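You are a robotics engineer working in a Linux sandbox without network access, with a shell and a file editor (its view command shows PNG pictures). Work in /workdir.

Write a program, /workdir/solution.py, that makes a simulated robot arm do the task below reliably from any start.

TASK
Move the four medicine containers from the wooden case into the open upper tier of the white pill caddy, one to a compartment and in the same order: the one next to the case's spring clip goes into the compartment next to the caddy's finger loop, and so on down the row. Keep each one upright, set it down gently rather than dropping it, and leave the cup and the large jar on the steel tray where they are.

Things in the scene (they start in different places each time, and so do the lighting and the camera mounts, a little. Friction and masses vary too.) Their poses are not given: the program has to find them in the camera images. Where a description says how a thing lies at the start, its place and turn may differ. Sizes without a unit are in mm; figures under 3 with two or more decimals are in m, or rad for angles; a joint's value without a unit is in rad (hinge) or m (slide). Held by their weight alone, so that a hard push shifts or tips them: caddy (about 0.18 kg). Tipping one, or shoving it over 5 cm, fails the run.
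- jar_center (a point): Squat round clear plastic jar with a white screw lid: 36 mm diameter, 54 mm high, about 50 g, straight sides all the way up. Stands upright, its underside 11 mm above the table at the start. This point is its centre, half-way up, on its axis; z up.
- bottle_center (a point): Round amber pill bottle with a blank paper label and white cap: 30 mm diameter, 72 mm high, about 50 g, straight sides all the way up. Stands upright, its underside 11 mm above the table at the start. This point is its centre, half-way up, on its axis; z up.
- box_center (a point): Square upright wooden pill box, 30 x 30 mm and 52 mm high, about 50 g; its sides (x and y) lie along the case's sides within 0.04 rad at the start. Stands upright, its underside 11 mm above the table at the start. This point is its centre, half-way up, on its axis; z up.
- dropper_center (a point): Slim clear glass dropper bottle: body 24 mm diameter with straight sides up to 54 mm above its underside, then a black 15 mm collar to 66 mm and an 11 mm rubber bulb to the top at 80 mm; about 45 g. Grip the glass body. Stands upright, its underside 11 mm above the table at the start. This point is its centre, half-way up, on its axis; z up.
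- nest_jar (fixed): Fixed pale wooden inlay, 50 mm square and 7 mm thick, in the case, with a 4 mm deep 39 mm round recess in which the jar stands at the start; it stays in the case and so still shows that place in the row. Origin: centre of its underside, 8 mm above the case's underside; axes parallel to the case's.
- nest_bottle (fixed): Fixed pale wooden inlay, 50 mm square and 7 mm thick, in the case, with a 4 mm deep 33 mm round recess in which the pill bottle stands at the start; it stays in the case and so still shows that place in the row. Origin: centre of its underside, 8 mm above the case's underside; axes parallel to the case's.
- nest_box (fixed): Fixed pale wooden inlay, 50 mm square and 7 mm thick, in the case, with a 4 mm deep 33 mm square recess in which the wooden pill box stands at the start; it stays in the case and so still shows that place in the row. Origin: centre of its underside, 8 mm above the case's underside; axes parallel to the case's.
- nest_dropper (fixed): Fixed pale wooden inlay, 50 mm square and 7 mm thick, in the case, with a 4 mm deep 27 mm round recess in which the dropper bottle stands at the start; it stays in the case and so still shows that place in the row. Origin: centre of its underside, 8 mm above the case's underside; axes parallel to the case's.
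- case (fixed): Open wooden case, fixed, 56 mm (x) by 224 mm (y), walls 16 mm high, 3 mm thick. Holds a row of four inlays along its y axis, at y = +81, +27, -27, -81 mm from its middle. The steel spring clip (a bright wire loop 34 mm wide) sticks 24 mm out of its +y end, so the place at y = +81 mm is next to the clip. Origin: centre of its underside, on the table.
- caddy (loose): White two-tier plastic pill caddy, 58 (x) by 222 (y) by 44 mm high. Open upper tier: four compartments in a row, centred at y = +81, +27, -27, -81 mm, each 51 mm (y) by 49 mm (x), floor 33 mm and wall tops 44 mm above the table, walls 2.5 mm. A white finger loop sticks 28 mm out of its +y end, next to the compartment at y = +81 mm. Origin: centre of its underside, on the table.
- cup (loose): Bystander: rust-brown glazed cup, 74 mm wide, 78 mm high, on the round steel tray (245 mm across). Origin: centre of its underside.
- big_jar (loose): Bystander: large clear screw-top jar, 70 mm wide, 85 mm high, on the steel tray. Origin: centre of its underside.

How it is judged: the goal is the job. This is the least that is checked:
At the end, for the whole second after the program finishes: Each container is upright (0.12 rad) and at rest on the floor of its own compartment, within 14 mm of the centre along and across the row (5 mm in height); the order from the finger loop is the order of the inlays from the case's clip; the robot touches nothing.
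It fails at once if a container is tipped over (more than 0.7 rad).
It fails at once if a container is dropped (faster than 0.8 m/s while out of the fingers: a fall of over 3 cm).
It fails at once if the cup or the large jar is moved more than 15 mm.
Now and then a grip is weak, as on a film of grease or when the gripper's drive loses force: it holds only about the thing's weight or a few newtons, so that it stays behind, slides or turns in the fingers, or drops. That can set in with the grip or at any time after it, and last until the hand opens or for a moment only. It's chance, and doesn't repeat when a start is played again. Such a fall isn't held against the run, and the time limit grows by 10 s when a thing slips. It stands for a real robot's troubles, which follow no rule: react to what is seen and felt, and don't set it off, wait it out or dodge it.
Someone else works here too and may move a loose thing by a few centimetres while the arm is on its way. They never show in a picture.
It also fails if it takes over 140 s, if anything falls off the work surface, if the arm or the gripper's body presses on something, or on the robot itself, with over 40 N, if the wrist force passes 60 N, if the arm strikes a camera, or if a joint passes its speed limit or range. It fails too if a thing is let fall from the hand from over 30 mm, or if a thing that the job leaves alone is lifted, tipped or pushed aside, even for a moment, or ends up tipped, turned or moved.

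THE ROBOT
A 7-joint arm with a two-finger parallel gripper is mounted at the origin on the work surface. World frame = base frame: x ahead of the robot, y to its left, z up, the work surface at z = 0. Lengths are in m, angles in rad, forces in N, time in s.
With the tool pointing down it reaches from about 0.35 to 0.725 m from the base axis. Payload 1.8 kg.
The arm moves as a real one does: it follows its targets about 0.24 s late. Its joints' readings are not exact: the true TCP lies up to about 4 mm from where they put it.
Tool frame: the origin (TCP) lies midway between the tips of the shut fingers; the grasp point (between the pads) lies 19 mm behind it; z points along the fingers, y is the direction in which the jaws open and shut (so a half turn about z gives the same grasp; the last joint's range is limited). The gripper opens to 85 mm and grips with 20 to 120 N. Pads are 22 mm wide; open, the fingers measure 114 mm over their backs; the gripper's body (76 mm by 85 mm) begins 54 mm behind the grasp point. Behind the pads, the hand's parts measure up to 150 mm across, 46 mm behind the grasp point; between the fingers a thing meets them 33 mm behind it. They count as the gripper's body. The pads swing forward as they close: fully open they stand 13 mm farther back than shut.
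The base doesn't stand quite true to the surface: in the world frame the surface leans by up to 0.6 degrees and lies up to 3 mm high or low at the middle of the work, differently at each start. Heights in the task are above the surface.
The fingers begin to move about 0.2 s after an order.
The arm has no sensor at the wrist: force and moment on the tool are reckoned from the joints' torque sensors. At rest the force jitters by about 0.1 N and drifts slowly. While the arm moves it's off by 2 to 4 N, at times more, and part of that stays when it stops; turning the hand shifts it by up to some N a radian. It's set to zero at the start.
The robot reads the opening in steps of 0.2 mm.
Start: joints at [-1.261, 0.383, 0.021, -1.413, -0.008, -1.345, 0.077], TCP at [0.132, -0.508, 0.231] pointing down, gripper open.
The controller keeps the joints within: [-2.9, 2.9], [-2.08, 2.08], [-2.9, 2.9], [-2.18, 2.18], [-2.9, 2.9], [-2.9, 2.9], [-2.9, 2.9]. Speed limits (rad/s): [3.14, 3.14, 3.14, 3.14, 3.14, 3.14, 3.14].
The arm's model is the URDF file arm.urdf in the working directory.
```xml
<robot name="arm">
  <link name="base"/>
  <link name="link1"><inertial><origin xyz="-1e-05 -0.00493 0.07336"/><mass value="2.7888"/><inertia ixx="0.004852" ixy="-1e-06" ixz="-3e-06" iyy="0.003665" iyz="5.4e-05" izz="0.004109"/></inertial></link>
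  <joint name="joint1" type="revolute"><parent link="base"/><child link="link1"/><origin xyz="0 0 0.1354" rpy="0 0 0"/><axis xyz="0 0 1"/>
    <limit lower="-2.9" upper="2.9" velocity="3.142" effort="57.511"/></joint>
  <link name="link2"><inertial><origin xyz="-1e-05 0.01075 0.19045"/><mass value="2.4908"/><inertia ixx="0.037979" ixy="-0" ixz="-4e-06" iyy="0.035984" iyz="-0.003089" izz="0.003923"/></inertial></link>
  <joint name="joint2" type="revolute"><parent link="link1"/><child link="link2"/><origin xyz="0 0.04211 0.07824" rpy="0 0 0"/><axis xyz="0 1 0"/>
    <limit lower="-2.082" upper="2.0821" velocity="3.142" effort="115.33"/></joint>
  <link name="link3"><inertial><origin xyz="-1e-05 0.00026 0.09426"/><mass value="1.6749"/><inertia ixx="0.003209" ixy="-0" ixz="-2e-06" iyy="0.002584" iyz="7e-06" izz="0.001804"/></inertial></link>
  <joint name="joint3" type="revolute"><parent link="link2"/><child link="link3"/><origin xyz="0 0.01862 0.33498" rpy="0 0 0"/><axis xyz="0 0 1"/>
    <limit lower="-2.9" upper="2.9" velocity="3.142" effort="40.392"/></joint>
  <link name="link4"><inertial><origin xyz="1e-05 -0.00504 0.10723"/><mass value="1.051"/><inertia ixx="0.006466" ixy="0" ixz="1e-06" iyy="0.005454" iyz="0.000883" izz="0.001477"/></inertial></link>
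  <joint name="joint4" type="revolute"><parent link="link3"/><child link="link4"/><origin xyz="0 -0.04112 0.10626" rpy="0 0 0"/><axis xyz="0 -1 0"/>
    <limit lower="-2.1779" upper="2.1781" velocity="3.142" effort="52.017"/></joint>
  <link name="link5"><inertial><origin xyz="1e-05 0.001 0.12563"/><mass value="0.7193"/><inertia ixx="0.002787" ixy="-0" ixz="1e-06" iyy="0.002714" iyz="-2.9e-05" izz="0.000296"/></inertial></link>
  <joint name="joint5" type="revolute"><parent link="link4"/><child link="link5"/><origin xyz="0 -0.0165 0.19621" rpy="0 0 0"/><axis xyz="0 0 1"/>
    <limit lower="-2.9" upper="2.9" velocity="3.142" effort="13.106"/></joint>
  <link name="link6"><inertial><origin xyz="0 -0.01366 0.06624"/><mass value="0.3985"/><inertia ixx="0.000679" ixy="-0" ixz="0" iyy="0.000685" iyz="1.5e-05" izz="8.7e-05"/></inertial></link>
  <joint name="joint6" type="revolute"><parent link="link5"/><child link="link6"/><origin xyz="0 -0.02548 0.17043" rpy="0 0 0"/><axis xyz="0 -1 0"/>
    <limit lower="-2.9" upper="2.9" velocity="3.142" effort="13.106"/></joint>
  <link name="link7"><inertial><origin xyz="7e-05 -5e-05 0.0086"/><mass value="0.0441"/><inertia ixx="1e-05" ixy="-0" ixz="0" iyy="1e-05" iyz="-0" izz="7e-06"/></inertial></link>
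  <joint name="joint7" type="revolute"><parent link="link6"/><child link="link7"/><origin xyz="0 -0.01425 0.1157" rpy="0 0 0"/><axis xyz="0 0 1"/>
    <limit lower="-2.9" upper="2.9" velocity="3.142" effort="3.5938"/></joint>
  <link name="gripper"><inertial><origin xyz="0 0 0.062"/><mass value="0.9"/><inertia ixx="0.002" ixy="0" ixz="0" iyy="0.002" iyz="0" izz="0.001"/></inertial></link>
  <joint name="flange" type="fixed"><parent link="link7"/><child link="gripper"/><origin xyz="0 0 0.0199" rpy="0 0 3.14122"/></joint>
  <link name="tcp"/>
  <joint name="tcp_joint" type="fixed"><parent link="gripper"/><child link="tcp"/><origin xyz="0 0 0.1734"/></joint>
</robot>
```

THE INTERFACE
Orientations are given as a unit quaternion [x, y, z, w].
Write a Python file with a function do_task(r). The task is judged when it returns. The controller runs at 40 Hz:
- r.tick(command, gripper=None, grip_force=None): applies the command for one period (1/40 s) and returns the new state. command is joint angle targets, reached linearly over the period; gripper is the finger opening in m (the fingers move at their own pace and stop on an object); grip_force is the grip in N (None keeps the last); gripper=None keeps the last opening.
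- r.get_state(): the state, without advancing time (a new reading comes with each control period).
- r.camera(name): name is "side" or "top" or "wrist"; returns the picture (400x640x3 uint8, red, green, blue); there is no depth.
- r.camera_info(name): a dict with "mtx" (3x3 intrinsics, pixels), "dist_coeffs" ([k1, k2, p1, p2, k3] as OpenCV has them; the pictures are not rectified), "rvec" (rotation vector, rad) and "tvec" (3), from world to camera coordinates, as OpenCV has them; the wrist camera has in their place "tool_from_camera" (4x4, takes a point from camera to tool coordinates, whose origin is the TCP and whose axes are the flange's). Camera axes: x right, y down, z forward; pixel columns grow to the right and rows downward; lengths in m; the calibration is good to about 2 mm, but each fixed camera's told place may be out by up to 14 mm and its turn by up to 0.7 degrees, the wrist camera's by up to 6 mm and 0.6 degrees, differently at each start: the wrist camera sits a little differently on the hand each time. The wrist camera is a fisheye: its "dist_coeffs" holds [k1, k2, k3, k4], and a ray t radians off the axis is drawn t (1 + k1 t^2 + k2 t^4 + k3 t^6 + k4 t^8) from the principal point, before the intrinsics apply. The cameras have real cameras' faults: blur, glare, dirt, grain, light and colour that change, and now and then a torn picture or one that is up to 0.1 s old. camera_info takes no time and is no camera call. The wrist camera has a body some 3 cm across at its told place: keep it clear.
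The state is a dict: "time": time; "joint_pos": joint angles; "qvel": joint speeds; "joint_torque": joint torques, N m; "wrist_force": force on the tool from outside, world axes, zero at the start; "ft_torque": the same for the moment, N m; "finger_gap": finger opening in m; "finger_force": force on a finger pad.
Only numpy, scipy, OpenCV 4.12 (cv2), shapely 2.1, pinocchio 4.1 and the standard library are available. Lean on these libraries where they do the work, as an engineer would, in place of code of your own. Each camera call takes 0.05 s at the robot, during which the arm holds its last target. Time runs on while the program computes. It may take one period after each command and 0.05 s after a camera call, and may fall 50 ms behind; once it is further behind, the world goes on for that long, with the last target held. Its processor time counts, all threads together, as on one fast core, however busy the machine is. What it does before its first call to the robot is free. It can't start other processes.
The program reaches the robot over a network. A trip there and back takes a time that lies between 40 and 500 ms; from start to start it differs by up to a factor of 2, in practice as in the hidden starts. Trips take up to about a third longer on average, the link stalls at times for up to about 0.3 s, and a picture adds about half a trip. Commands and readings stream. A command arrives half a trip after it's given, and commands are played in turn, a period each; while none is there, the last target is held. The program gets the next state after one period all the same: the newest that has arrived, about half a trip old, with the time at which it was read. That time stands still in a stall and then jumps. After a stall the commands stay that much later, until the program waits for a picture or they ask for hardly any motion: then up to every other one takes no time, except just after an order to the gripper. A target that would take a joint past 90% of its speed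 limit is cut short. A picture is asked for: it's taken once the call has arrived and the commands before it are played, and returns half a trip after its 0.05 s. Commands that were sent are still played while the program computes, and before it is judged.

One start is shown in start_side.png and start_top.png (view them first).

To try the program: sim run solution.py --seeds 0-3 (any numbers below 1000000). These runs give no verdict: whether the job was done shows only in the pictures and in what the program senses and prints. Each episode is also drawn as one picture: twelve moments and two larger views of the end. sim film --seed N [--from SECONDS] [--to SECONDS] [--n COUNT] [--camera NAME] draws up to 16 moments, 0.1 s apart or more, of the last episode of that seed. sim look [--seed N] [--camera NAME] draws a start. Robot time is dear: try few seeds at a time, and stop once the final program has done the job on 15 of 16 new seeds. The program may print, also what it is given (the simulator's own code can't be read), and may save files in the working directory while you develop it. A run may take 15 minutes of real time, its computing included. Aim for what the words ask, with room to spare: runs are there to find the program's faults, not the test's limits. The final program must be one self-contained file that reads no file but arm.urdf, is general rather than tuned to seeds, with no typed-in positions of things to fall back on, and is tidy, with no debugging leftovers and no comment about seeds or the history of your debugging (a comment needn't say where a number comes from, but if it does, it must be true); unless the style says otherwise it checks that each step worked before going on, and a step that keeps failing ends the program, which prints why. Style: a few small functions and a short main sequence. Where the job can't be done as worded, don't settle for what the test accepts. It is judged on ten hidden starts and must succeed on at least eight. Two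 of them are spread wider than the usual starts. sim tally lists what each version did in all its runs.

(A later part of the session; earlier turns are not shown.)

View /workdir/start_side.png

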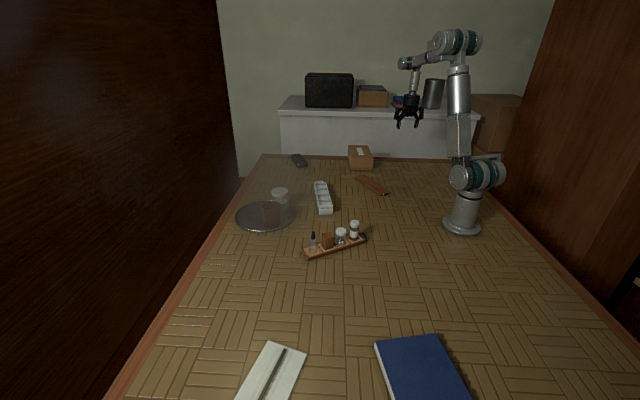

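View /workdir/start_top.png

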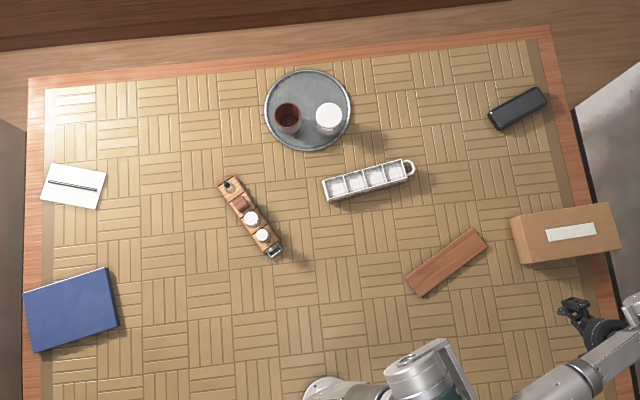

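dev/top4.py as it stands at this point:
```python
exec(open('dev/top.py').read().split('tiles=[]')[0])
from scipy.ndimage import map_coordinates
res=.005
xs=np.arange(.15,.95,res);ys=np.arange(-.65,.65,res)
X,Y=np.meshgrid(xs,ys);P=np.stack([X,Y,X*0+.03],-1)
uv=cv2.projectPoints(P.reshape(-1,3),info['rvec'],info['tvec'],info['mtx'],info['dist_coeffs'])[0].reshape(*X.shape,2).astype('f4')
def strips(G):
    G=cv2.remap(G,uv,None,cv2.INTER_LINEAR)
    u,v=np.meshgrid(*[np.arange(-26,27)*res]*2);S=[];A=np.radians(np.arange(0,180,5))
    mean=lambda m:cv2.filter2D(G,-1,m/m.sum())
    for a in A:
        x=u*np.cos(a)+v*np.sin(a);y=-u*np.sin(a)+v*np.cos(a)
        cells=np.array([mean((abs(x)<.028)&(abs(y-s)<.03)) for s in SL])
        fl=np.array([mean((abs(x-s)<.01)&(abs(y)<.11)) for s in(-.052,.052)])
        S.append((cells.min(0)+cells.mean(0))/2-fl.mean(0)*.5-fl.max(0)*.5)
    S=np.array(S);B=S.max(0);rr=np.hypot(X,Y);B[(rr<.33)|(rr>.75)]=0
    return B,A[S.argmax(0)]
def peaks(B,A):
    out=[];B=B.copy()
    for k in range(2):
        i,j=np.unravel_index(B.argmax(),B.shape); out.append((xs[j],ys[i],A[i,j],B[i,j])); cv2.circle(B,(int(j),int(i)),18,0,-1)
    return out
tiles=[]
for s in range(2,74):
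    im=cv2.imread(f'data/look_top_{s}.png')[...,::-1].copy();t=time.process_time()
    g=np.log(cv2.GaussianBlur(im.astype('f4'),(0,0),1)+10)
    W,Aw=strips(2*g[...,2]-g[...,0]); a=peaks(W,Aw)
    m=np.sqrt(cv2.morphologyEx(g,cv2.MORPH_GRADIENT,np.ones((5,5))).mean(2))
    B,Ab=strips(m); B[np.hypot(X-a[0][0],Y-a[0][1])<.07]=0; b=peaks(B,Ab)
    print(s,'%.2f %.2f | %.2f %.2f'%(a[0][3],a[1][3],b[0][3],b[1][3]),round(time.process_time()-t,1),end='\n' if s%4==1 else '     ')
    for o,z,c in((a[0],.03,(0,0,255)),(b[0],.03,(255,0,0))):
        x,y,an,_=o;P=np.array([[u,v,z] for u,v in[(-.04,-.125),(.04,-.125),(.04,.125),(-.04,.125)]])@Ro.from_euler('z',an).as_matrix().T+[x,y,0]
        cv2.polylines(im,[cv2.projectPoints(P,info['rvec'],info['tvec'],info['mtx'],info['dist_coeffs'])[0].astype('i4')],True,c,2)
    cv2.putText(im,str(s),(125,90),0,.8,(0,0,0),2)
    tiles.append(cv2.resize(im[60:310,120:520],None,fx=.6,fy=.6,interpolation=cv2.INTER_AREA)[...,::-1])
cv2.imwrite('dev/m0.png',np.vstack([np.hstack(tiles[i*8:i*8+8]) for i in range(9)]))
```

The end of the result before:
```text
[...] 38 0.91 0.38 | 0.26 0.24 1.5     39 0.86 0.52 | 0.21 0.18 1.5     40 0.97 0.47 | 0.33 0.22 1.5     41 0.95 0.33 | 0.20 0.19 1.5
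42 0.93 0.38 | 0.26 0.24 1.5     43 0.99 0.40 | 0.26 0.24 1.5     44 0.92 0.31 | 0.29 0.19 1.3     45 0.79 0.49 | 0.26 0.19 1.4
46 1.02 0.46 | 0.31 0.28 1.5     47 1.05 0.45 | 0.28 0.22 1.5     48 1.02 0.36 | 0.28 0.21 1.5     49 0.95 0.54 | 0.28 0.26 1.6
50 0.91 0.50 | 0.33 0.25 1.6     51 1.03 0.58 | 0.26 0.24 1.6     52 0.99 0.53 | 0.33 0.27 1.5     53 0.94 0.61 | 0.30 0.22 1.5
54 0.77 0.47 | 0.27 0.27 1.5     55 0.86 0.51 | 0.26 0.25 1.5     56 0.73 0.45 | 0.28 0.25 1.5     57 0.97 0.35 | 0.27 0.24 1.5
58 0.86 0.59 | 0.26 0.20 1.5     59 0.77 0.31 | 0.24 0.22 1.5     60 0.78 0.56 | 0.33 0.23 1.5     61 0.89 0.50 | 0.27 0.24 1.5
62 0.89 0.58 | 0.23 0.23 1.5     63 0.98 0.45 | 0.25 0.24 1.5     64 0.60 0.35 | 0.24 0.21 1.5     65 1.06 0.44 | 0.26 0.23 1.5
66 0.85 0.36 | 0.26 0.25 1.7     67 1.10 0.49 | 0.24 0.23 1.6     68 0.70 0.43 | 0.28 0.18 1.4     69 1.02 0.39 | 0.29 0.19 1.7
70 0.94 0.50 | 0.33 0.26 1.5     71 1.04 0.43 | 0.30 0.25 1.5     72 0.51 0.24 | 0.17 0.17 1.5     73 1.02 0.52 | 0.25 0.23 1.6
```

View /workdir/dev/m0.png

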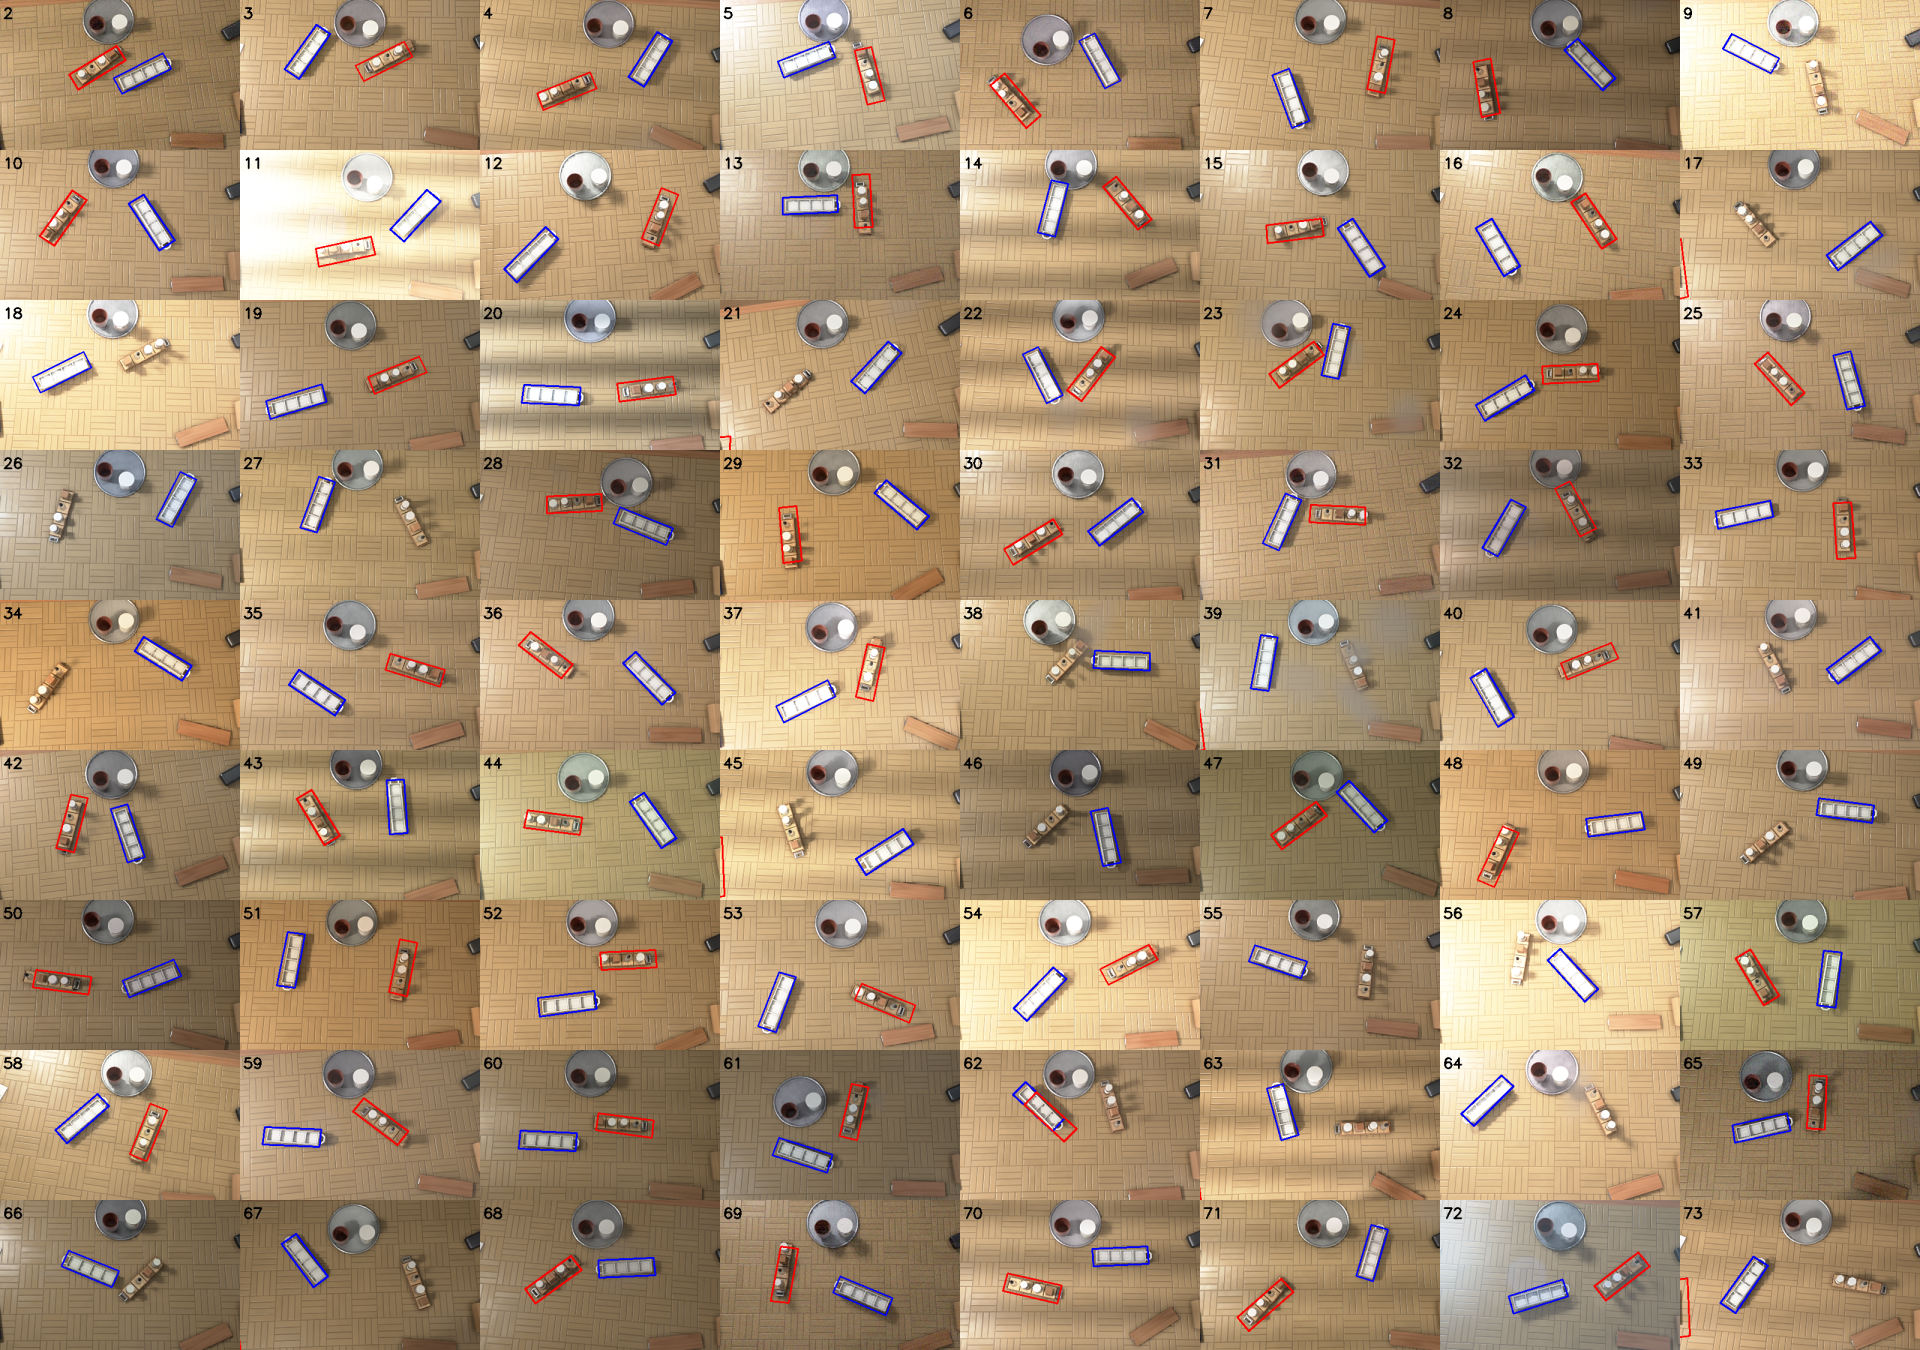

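```bash
cd /workdir; python3 - <<'E'
s=open('dev/top4.py').read()
s=s.replace("""    m=np.sqrt(cv2.morphologyEx(g,cv2.MORPH_GRADIENT,np.ones((5,5))).mean(2))
    B,Ab=strips(m);""","""    m=np.maximum(cv2.cornerMinEigenVal(g.mean(2),7),0)**.25
    red=g[...,0]-g[...,2]
    m=m*np.clip(cv2.blur(red,(15,15))/np.median(red),0,1)
    B,Ab=strips(m);""").replace("%.2f %.2f | %.2f %.2f","%.2f %.2f | %.3f %.3f")
open('dev/top4.py','w').write(s)
E
python3 dev/top4.py
```

View /workdir/dev/m0.png

```text
2 1.04 0.48 | 0.095 0.094 1.5     3 1.00 0.51 | 0.091 0.080 1.5     4 1.04 0.62 | 0.073 0.062 1.4     5 0.63 0.31 | 0.102 0.061 1.3
6 1.09 0.52 | 0.091 0.073 1.5     7 1.02 0.54 | 0.067 0.066 1.5     8 0.97 0.70 | 0.091 0.065 1.5     9 0.47 0.37 | 0.064 0.063 1.5
10 1.03 0.64 | 0.078 0.066 1.5     11 0.56 0.32 | 0.073 0.067 1.5     12 0.97 0.38 | 0.086 0.063 1.5     13 0.82 0.35 | 0.059 0.054 1.5
14 0.86 0.61 | 0.065 0.063 1.5     15 0.97 0.47 | 0.070 0.065 1.5     16 0.89 0.55 | 0.089 0.063 1.5     17 0.91 0.39 | 0.086 0.076 1.5
18 0.64 0.37 | 0.119 0.071 1.5     19 0.82 0.52 | 0.080 0.061 1.5     20 0.76 0.52 | 0.073 0.063 1.5     21 1.02 0.43 | 0.120 0.074 1.5
22 1.03 0.50 | 0.092 0.073 1.6     23 1.00 0.53 | 0.087 0.063 1.5     24 0.98 0.53 | 0.133 0.095 1.5     25 0.87 0.40 | 0.096 0.054 1.5
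26 0.99 0.56 | 0.095 0.074 1.6     27 0.99 0.60 | 0.089 0.083 1.6     28 0.90 0.49 | 0.104 0.072 1.5     29 1.15 0.46 | 0.084 0.065 1.5
30 1.03 0.42 | 0.072 0.070 1.6     31 0.93 0.56 | 0.099 0.081 1.6     32 0.67 0.40 | 0.056 0.054 1.5     33 0.98 0.45 | 0.083 0.070 1.6
34 1.09 0.49 | 0.122 0.121 1.6     35 0.83 0.41 | 0.065 0.065 1.4     36 1.01 0.71 | 0.061 0.060 1.6     37 0.73 0.37 | 0.078 0.060 1.6
38 0.91 0.38 | 0.070 0.066 1.7     39 0.86 0.52 | 0.080 0.061 1.6     40 0.97 0.47 | 0.100 0.097 1.6     41 0.95 0.33 | 0.059 0.057 1.7
42 0.93 0.38 | 0.100 0.083 1.7     43 0.99 0.40 | 0.087 0.086 1.6     44 0.92 0.31 | 0.090 0.069 1.6     45 0.79 0.49 | 0.088 0.060 1.6
46 1.02 0.46 | 0.089 0.076 1.6     47 1.05 0.45 | 0.105 0.080 1.7     48 1.02 0.36 | 0.094 0.079 1.6     49 0.95 0.54 | 0.082 0.070 1.6
50 0.91 0.50 | 0.092 0.080 1.6     51 1.03 0.58 | 0.085 0.085 1.6     52 0.99 0.53 | 0.093 0.072 1.6     53 0.94 0.61 | 0.086 0.079 1.6
54 0.77 0.47 | 0.097 0.094 1.6     55 0.86 0.51 | 0.059 0.056 1.6     56 0.73 0.45 | 0.123 0.090 1.6     57 0.97 0.35 | 0.073 0.073 1.6
58 0.86 0.59 | 0.066 0.062 1.6     59 0.77 0.31 | 0.074 0.059 1.6     60 0.78 0.56 | 0.095 0.071 1.7     61 0.89 0.50 | 0.077 0.071 1.6
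62 0.89 0.58 | 0.078 0.068 1.6     63 0.98 0.45 | 0.087 0.069 1.6     64 0.60 0.35 | 0.081 0.075 1.6     65 1.06 0.44 | 0.081 0.064 1.6
66 0.85 0.36 | 0.079 0.073 1.5     67 1.10 0.49 | 0.076 0.075 1.7     68 0.70 0.43 | 0.085 0.070 1.6     69 1.02 0.39 | 0.096 0.082 1.6
70 0.94 0.50 | 0.098 0.093 1.5     71 1.04 0.43 | 0.088 0.078 1.5     72 0.51 0.24 | 0.043 0.041 1.5     73 1.02 0.52 | 0.085 0.083 1.6
```

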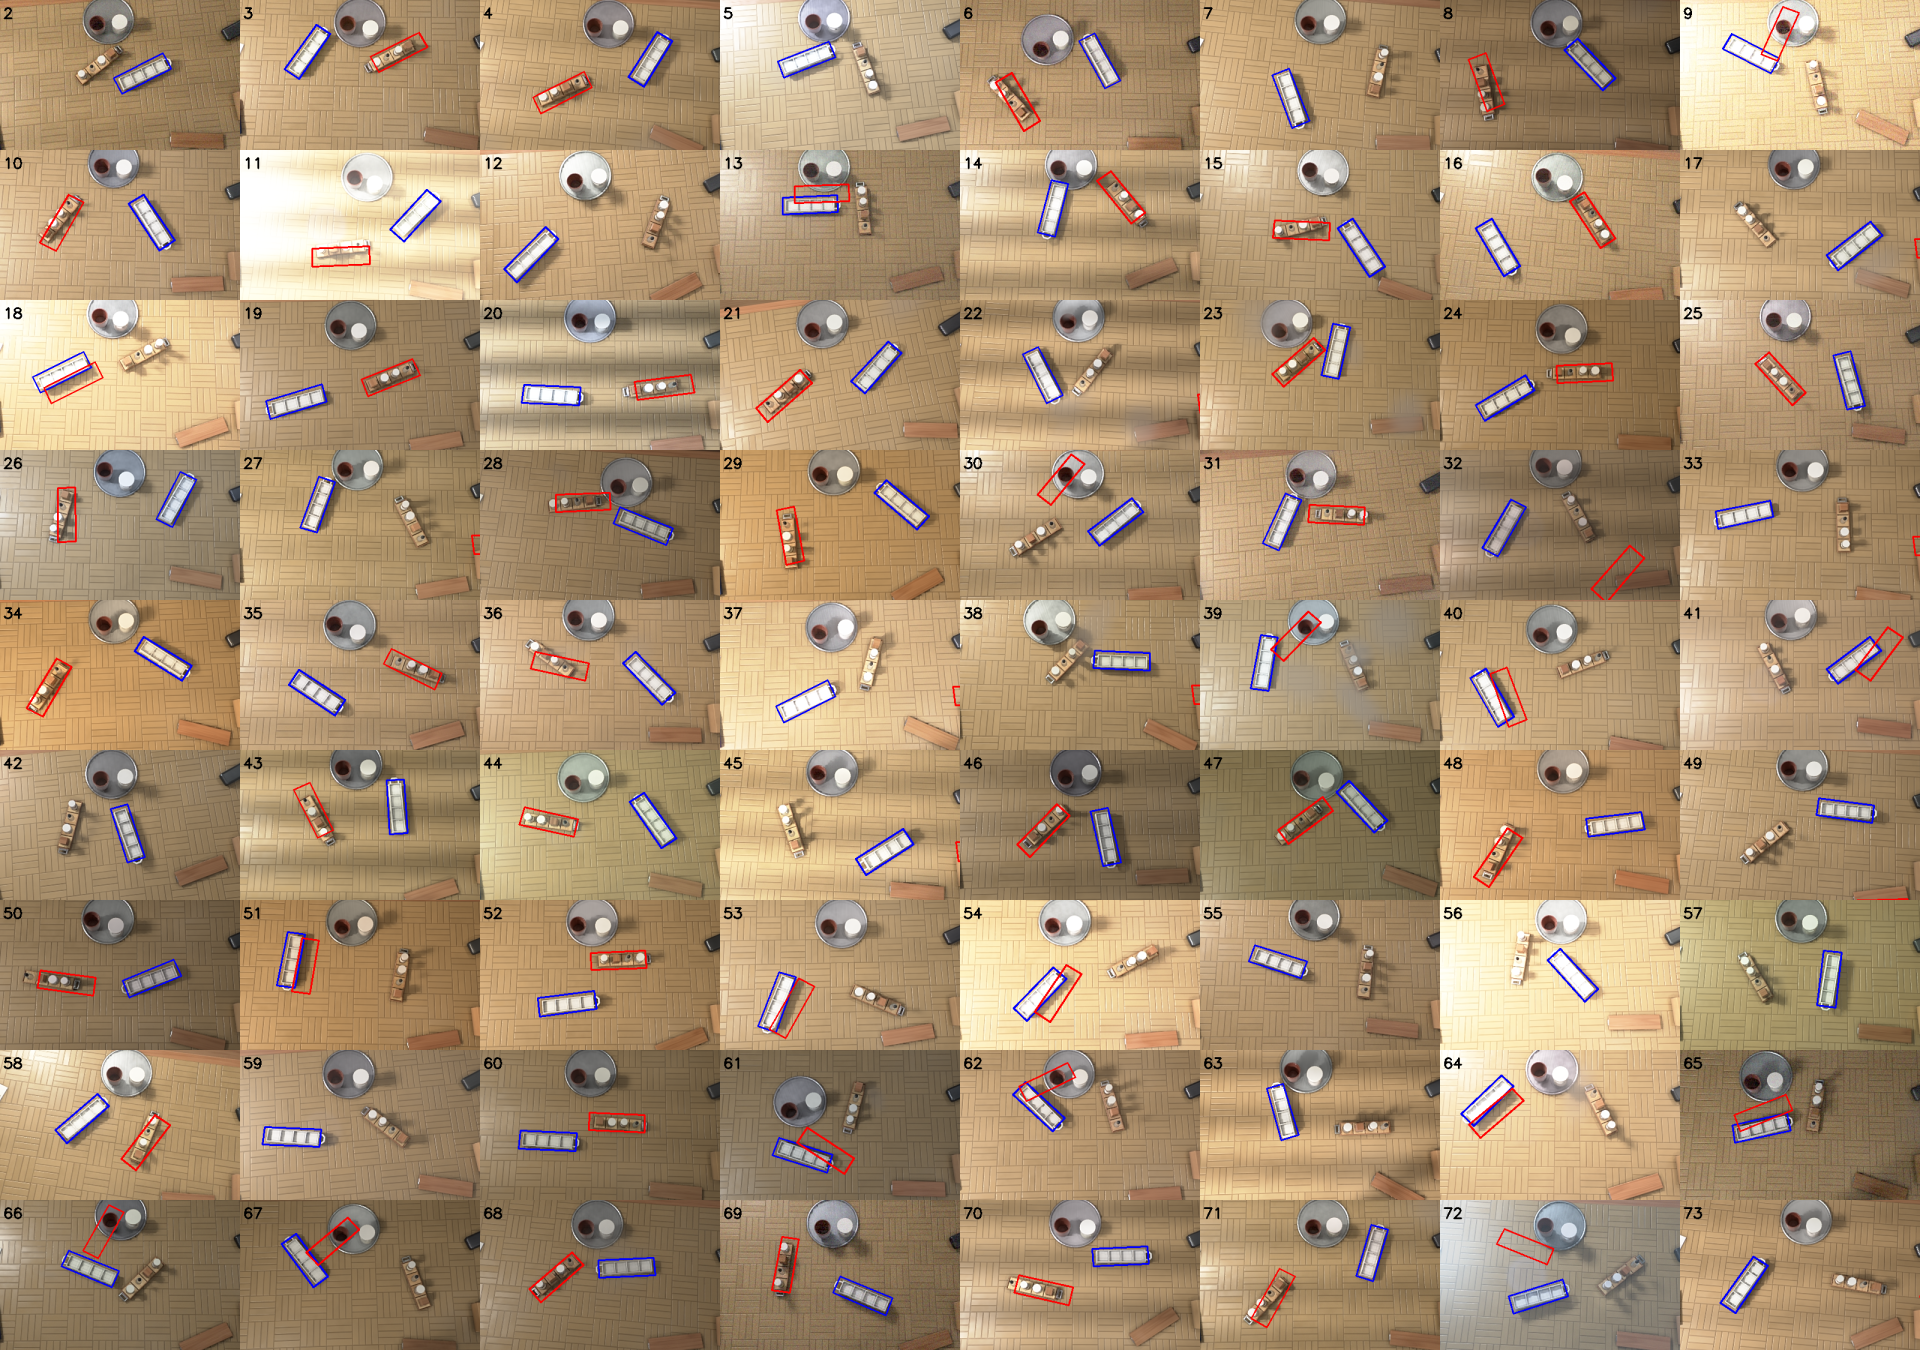

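```bash
cd /workdir; python3 - <<'E'
s=open('dev/top4.py').read()
a=s.index("    m=np.maximum");b=s.index(" B[np.hypot(X-a")
s=s[:a]+"""    m=cv2.remap(np.sqrt(cv2.morphologyEx(g,cv2.MORPH_GRADIENT,np.ones((5,5))).mean(2)),uv,None,cv2.INTER_LINEAR)
    c=(P-[a[0][0],a[0][1],0])@Ro.from_euler('z',a[0][2]).as_matrix()
    m[(abs(c[...,0])<.05)&(abs(c[...,1])<.135)]=np.median(m)
    B,Ab=strips(m);"""+s[b:]
s=s.replace("    G=cv2.remap(G,uv,None,cv2.INTER_LINEAR)\n","").replace("strips(2*g[...,2]-g[...,0])","strips(cv2.remap(2*g[...,2]-g[...,0],uv,None,cv2.INTER_LINEAR))").replace("(rr>.75)]","(rr>.75)|(abs(Y)>.47)]").replace(",18,0,-1",",28,0,-1")
open('dev/top4.py','w').write(s)
E
python3 dev/top4.py
```

View /workdir/dev/m0.png

```text
2 1.04 0.48 | 0.295 0.192 1.6     
Traceback (most recent call last):
  File "/workdir/dev/top4.py", line 29, in <module>
    m[(abs(c[...,0])<.05)&(abs(c[...,1])<.135)]=np.median(m)
    ~^^^^^^^^^^^^^^^^^^^^^^^^^^^^^^^^^^^^^^^^^^
IndexError: boolean index did not match indexed array along axis 0; size of axis is 260 but size of corresponding boolean axis is 4
```

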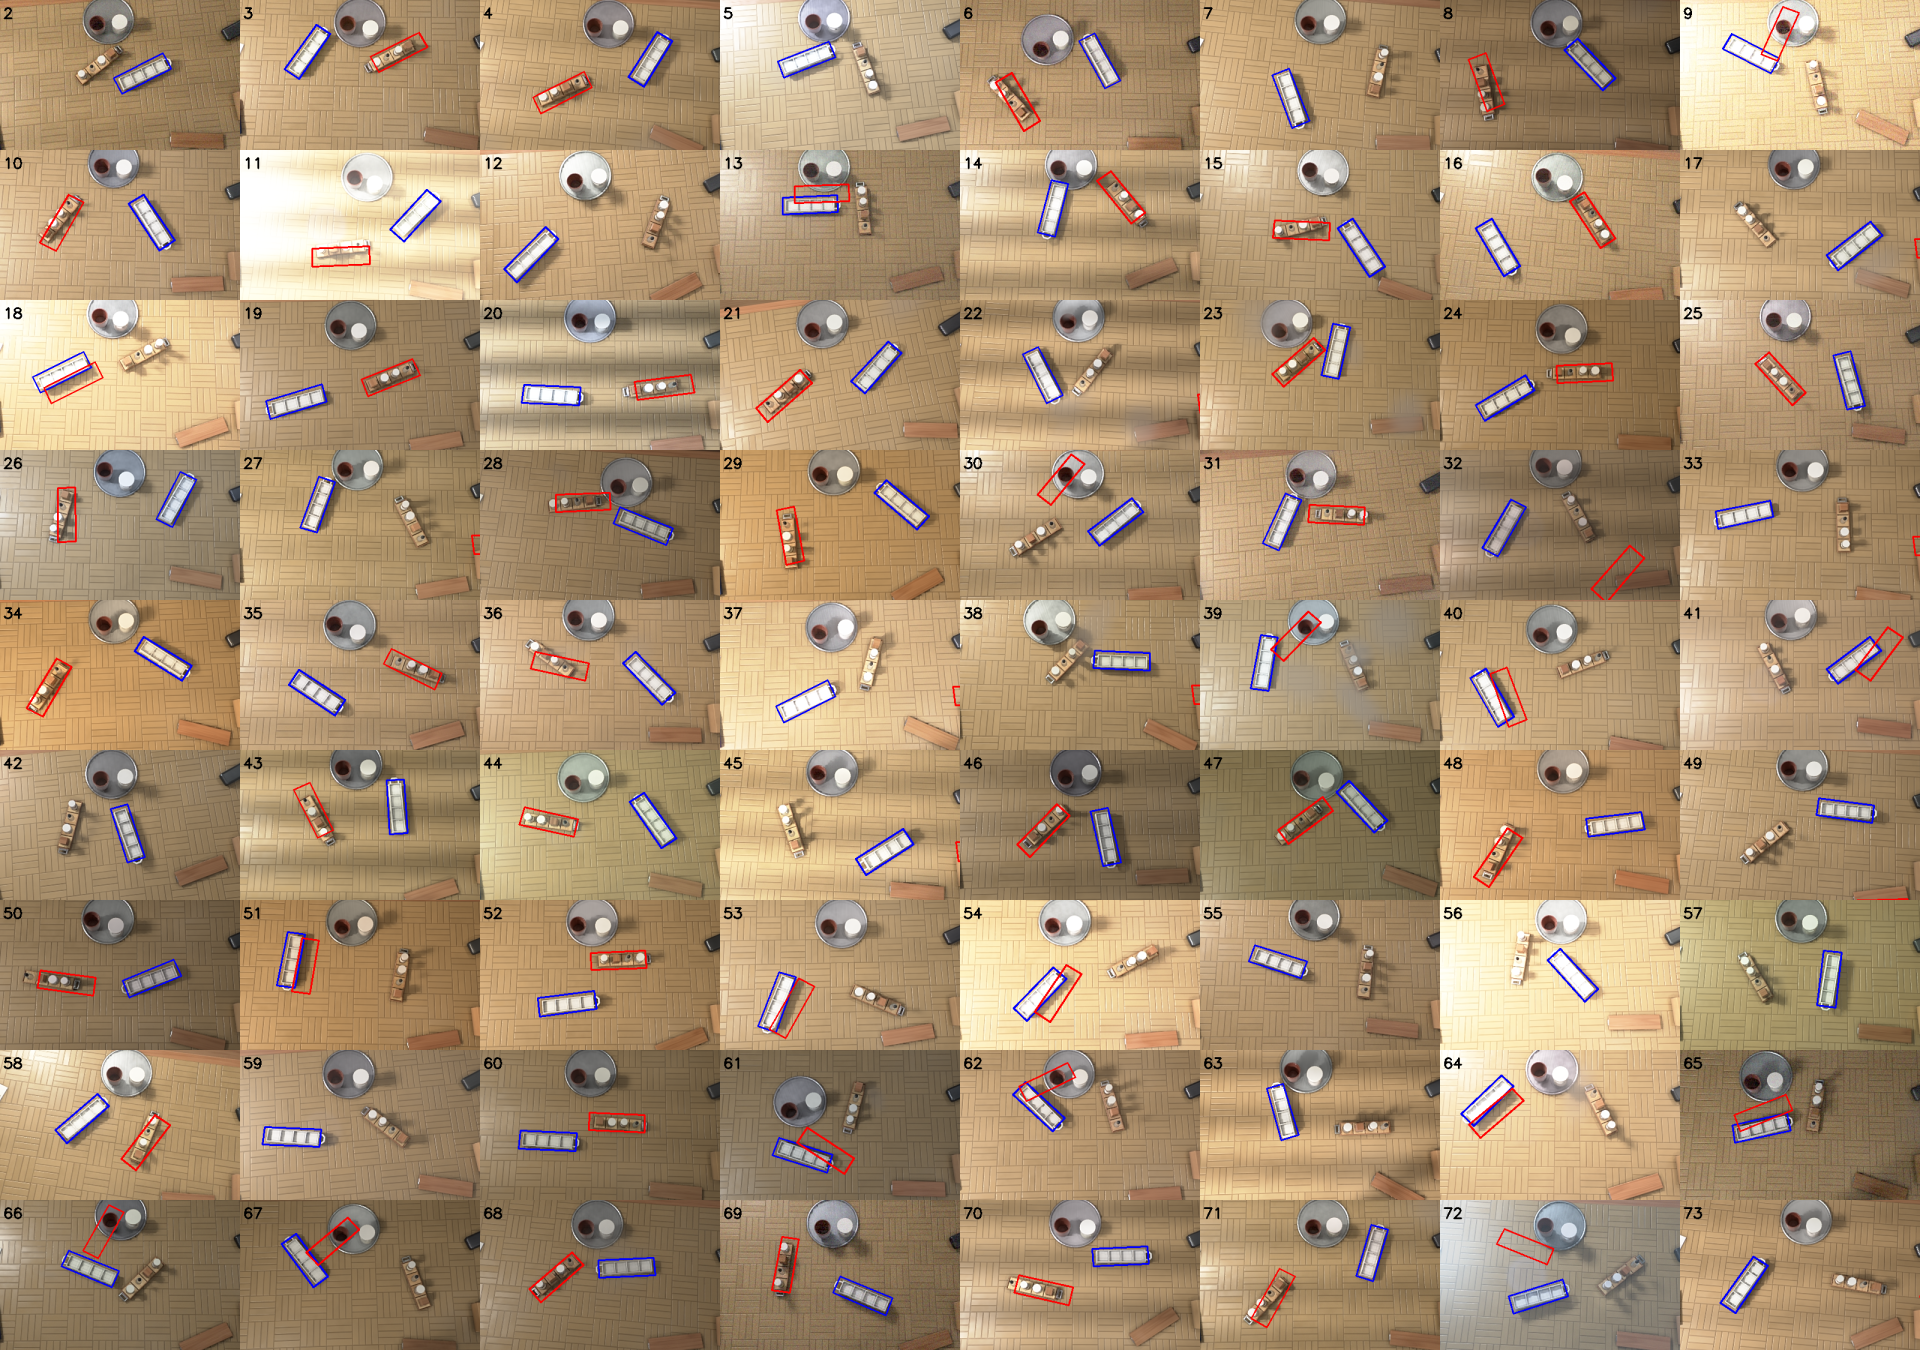

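```bash
cd /workdir; sed -i 's/    c=(P-\[a/    c=(np.dstack([X,Y,X*0])-[a/' dev/top4.py; python3 dev/top4.py && python3 -c "
import cv2;cv2.imwrite('dev/m0.png',cv2.resize(cv2.imread('dev/m0.png'),None,fx=.7,fy=.7,interpolation=cv2.INTER_AREA))"
```

View /workdir/dev/m0.png

```text
2 1.04 0.48 | 0.295 0.192 1.5     3 1.00 0.47 | 0.293 0.159 1.5     4 1.04 0.37 | 0.235 0.150 1.5     5 0.63 0.23 | 0.244 0.165 1.5
6 1.09 0.48 | 0.267 0.160 1.5     7 1.02 0.45 | 0.235 0.145 1.5     8 0.97 0.54 | 0.252 0.138 1.5     9 0.47 0.30 | 0.217 0.146 1.6
10 1.03 0.34 | 0.237 0.099 1.6     11 0.56 0.23 | 0.201 0.112 1.4     12 0.97 0.32 | 0.248 0.187 1.3     13 0.82 0.21 | 0.216 0.113 1.4
14 0.86 0.35 | 0.249 0.164 1.4     15 0.97 0.34 | 0.244 0.151 1.4     16 0.89 0.24 | 0.293 0.194 1.3     17 0.91 0.39 | 0.224 0.093 1.6
18 0.64 0.30 | 0.213 0.172 1.5     19 0.82 0.39 | 0.291 0.139 1.5     20 0.76 0.44 | 0.272 0.160 1.3     21 1.02 0.43 | 0.337 0.165 1.4
22 1.03 0.50 | 0.281 0.089 1.4     23 1.00 0.31 | 0.260 0.159 1.4     24 0.98 0.53 | 0.348 0.171 1.4     25 0.87 0.19 | 0.322 0.156 1.4
26 0.99 0.42 | 0.247 0.162 1.2     27 0.99 0.48 | 0.217 0.120 1.1     28 0.90 0.45 | 0.308 0.232 1.2     29 1.15 0.46 | 0.251 0.155 1.4
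30 1.03 0.42 | 0.266 0.188 1.5     31 0.93 0.52 | 0.308 0.158 1.6     32 0.67 0.22 | 0.244 0.117 1.5     33 0.98 0.45 | 0.237 0.105 1.3
34 1.09 0.46 | 0.294 0.116 1.4     35 0.83 0.41 | 0.267 0.187 1.6     36 1.01 0.24 | 0.268 0.128 1.6     37 0.73 0.37 | 0.212 0.161 1.6
38 0.91 0.36 | 0.207 0.166 1.6     39 0.86 0.40 | 0.164 0.143 1.6     40 0.97 0.47 | 0.328 0.126 1.6     41 0.95 0.25 | 0.186 0.098 1.6
42 0.93 0.29 | 0.262 0.169 1.6     43 0.99 0.28 | 0.264 0.086 1.6     44 0.92 0.28 | 0.295 0.157 1.6     45 0.79 0.41 | 0.194 0.183 1.5
46 1.02 0.40 | 0.275 0.155 1.5     47 1.05 0.40 | 0.283 0.193 1.5     48 1.02 0.36 | 0.282 0.122 1.5     49 0.95 0.31 | 0.264 0.223 1.4
50 0.91 0.41 | 0.333 0.152 1.3     51 1.03 0.49 | 0.264 0.148 1.1     52 0.99 0.50 | 0.332 0.189 1.3     53 0.94 0.40 | 0.300 0.156 1.3
54 0.77 0.39 | 0.272 0.150 1.2     55 0.86 0.28 | 0.228 0.154 1.3     56 0.73 0.37 | 0.184 0.164 1.2     57 0.97 0.31 | 0.266 0.151 1.2
58 0.86 0.34 | 0.264 0.129 1.2     59 0.77 0.24 | 0.235 0.147 1.2     60 0.78 0.31 | 0.328 0.136 1.2     61 0.89 0.50 | 0.272 0.163 1.4
62 0.89 0.41 | 0.215 0.121 1.7     63 0.98 0.38 | 0.244 0.149 1.6     64 0.60 0.27 | 0.207 0.160 1.5     65 1.06 0.44 | 0.257 0.182 1.5
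66 0.85 0.27 | 0.250 0.135 1.6     67 1.10 0.49 | 0.226 0.175 1.6     68 0.70 0.30 | 0.275 0.121 1.7     69 1.02 0.35 | 0.289 0.168 1.9
70 0.94 0.50 | 0.334 0.140 1.7     71 1.04 0.43 | 0.295 0.146 1.6     72 0.51 0.15 | 0.173 0.149 1.9     73 1.02 0.44 | 0.231 0.135 2.0
```

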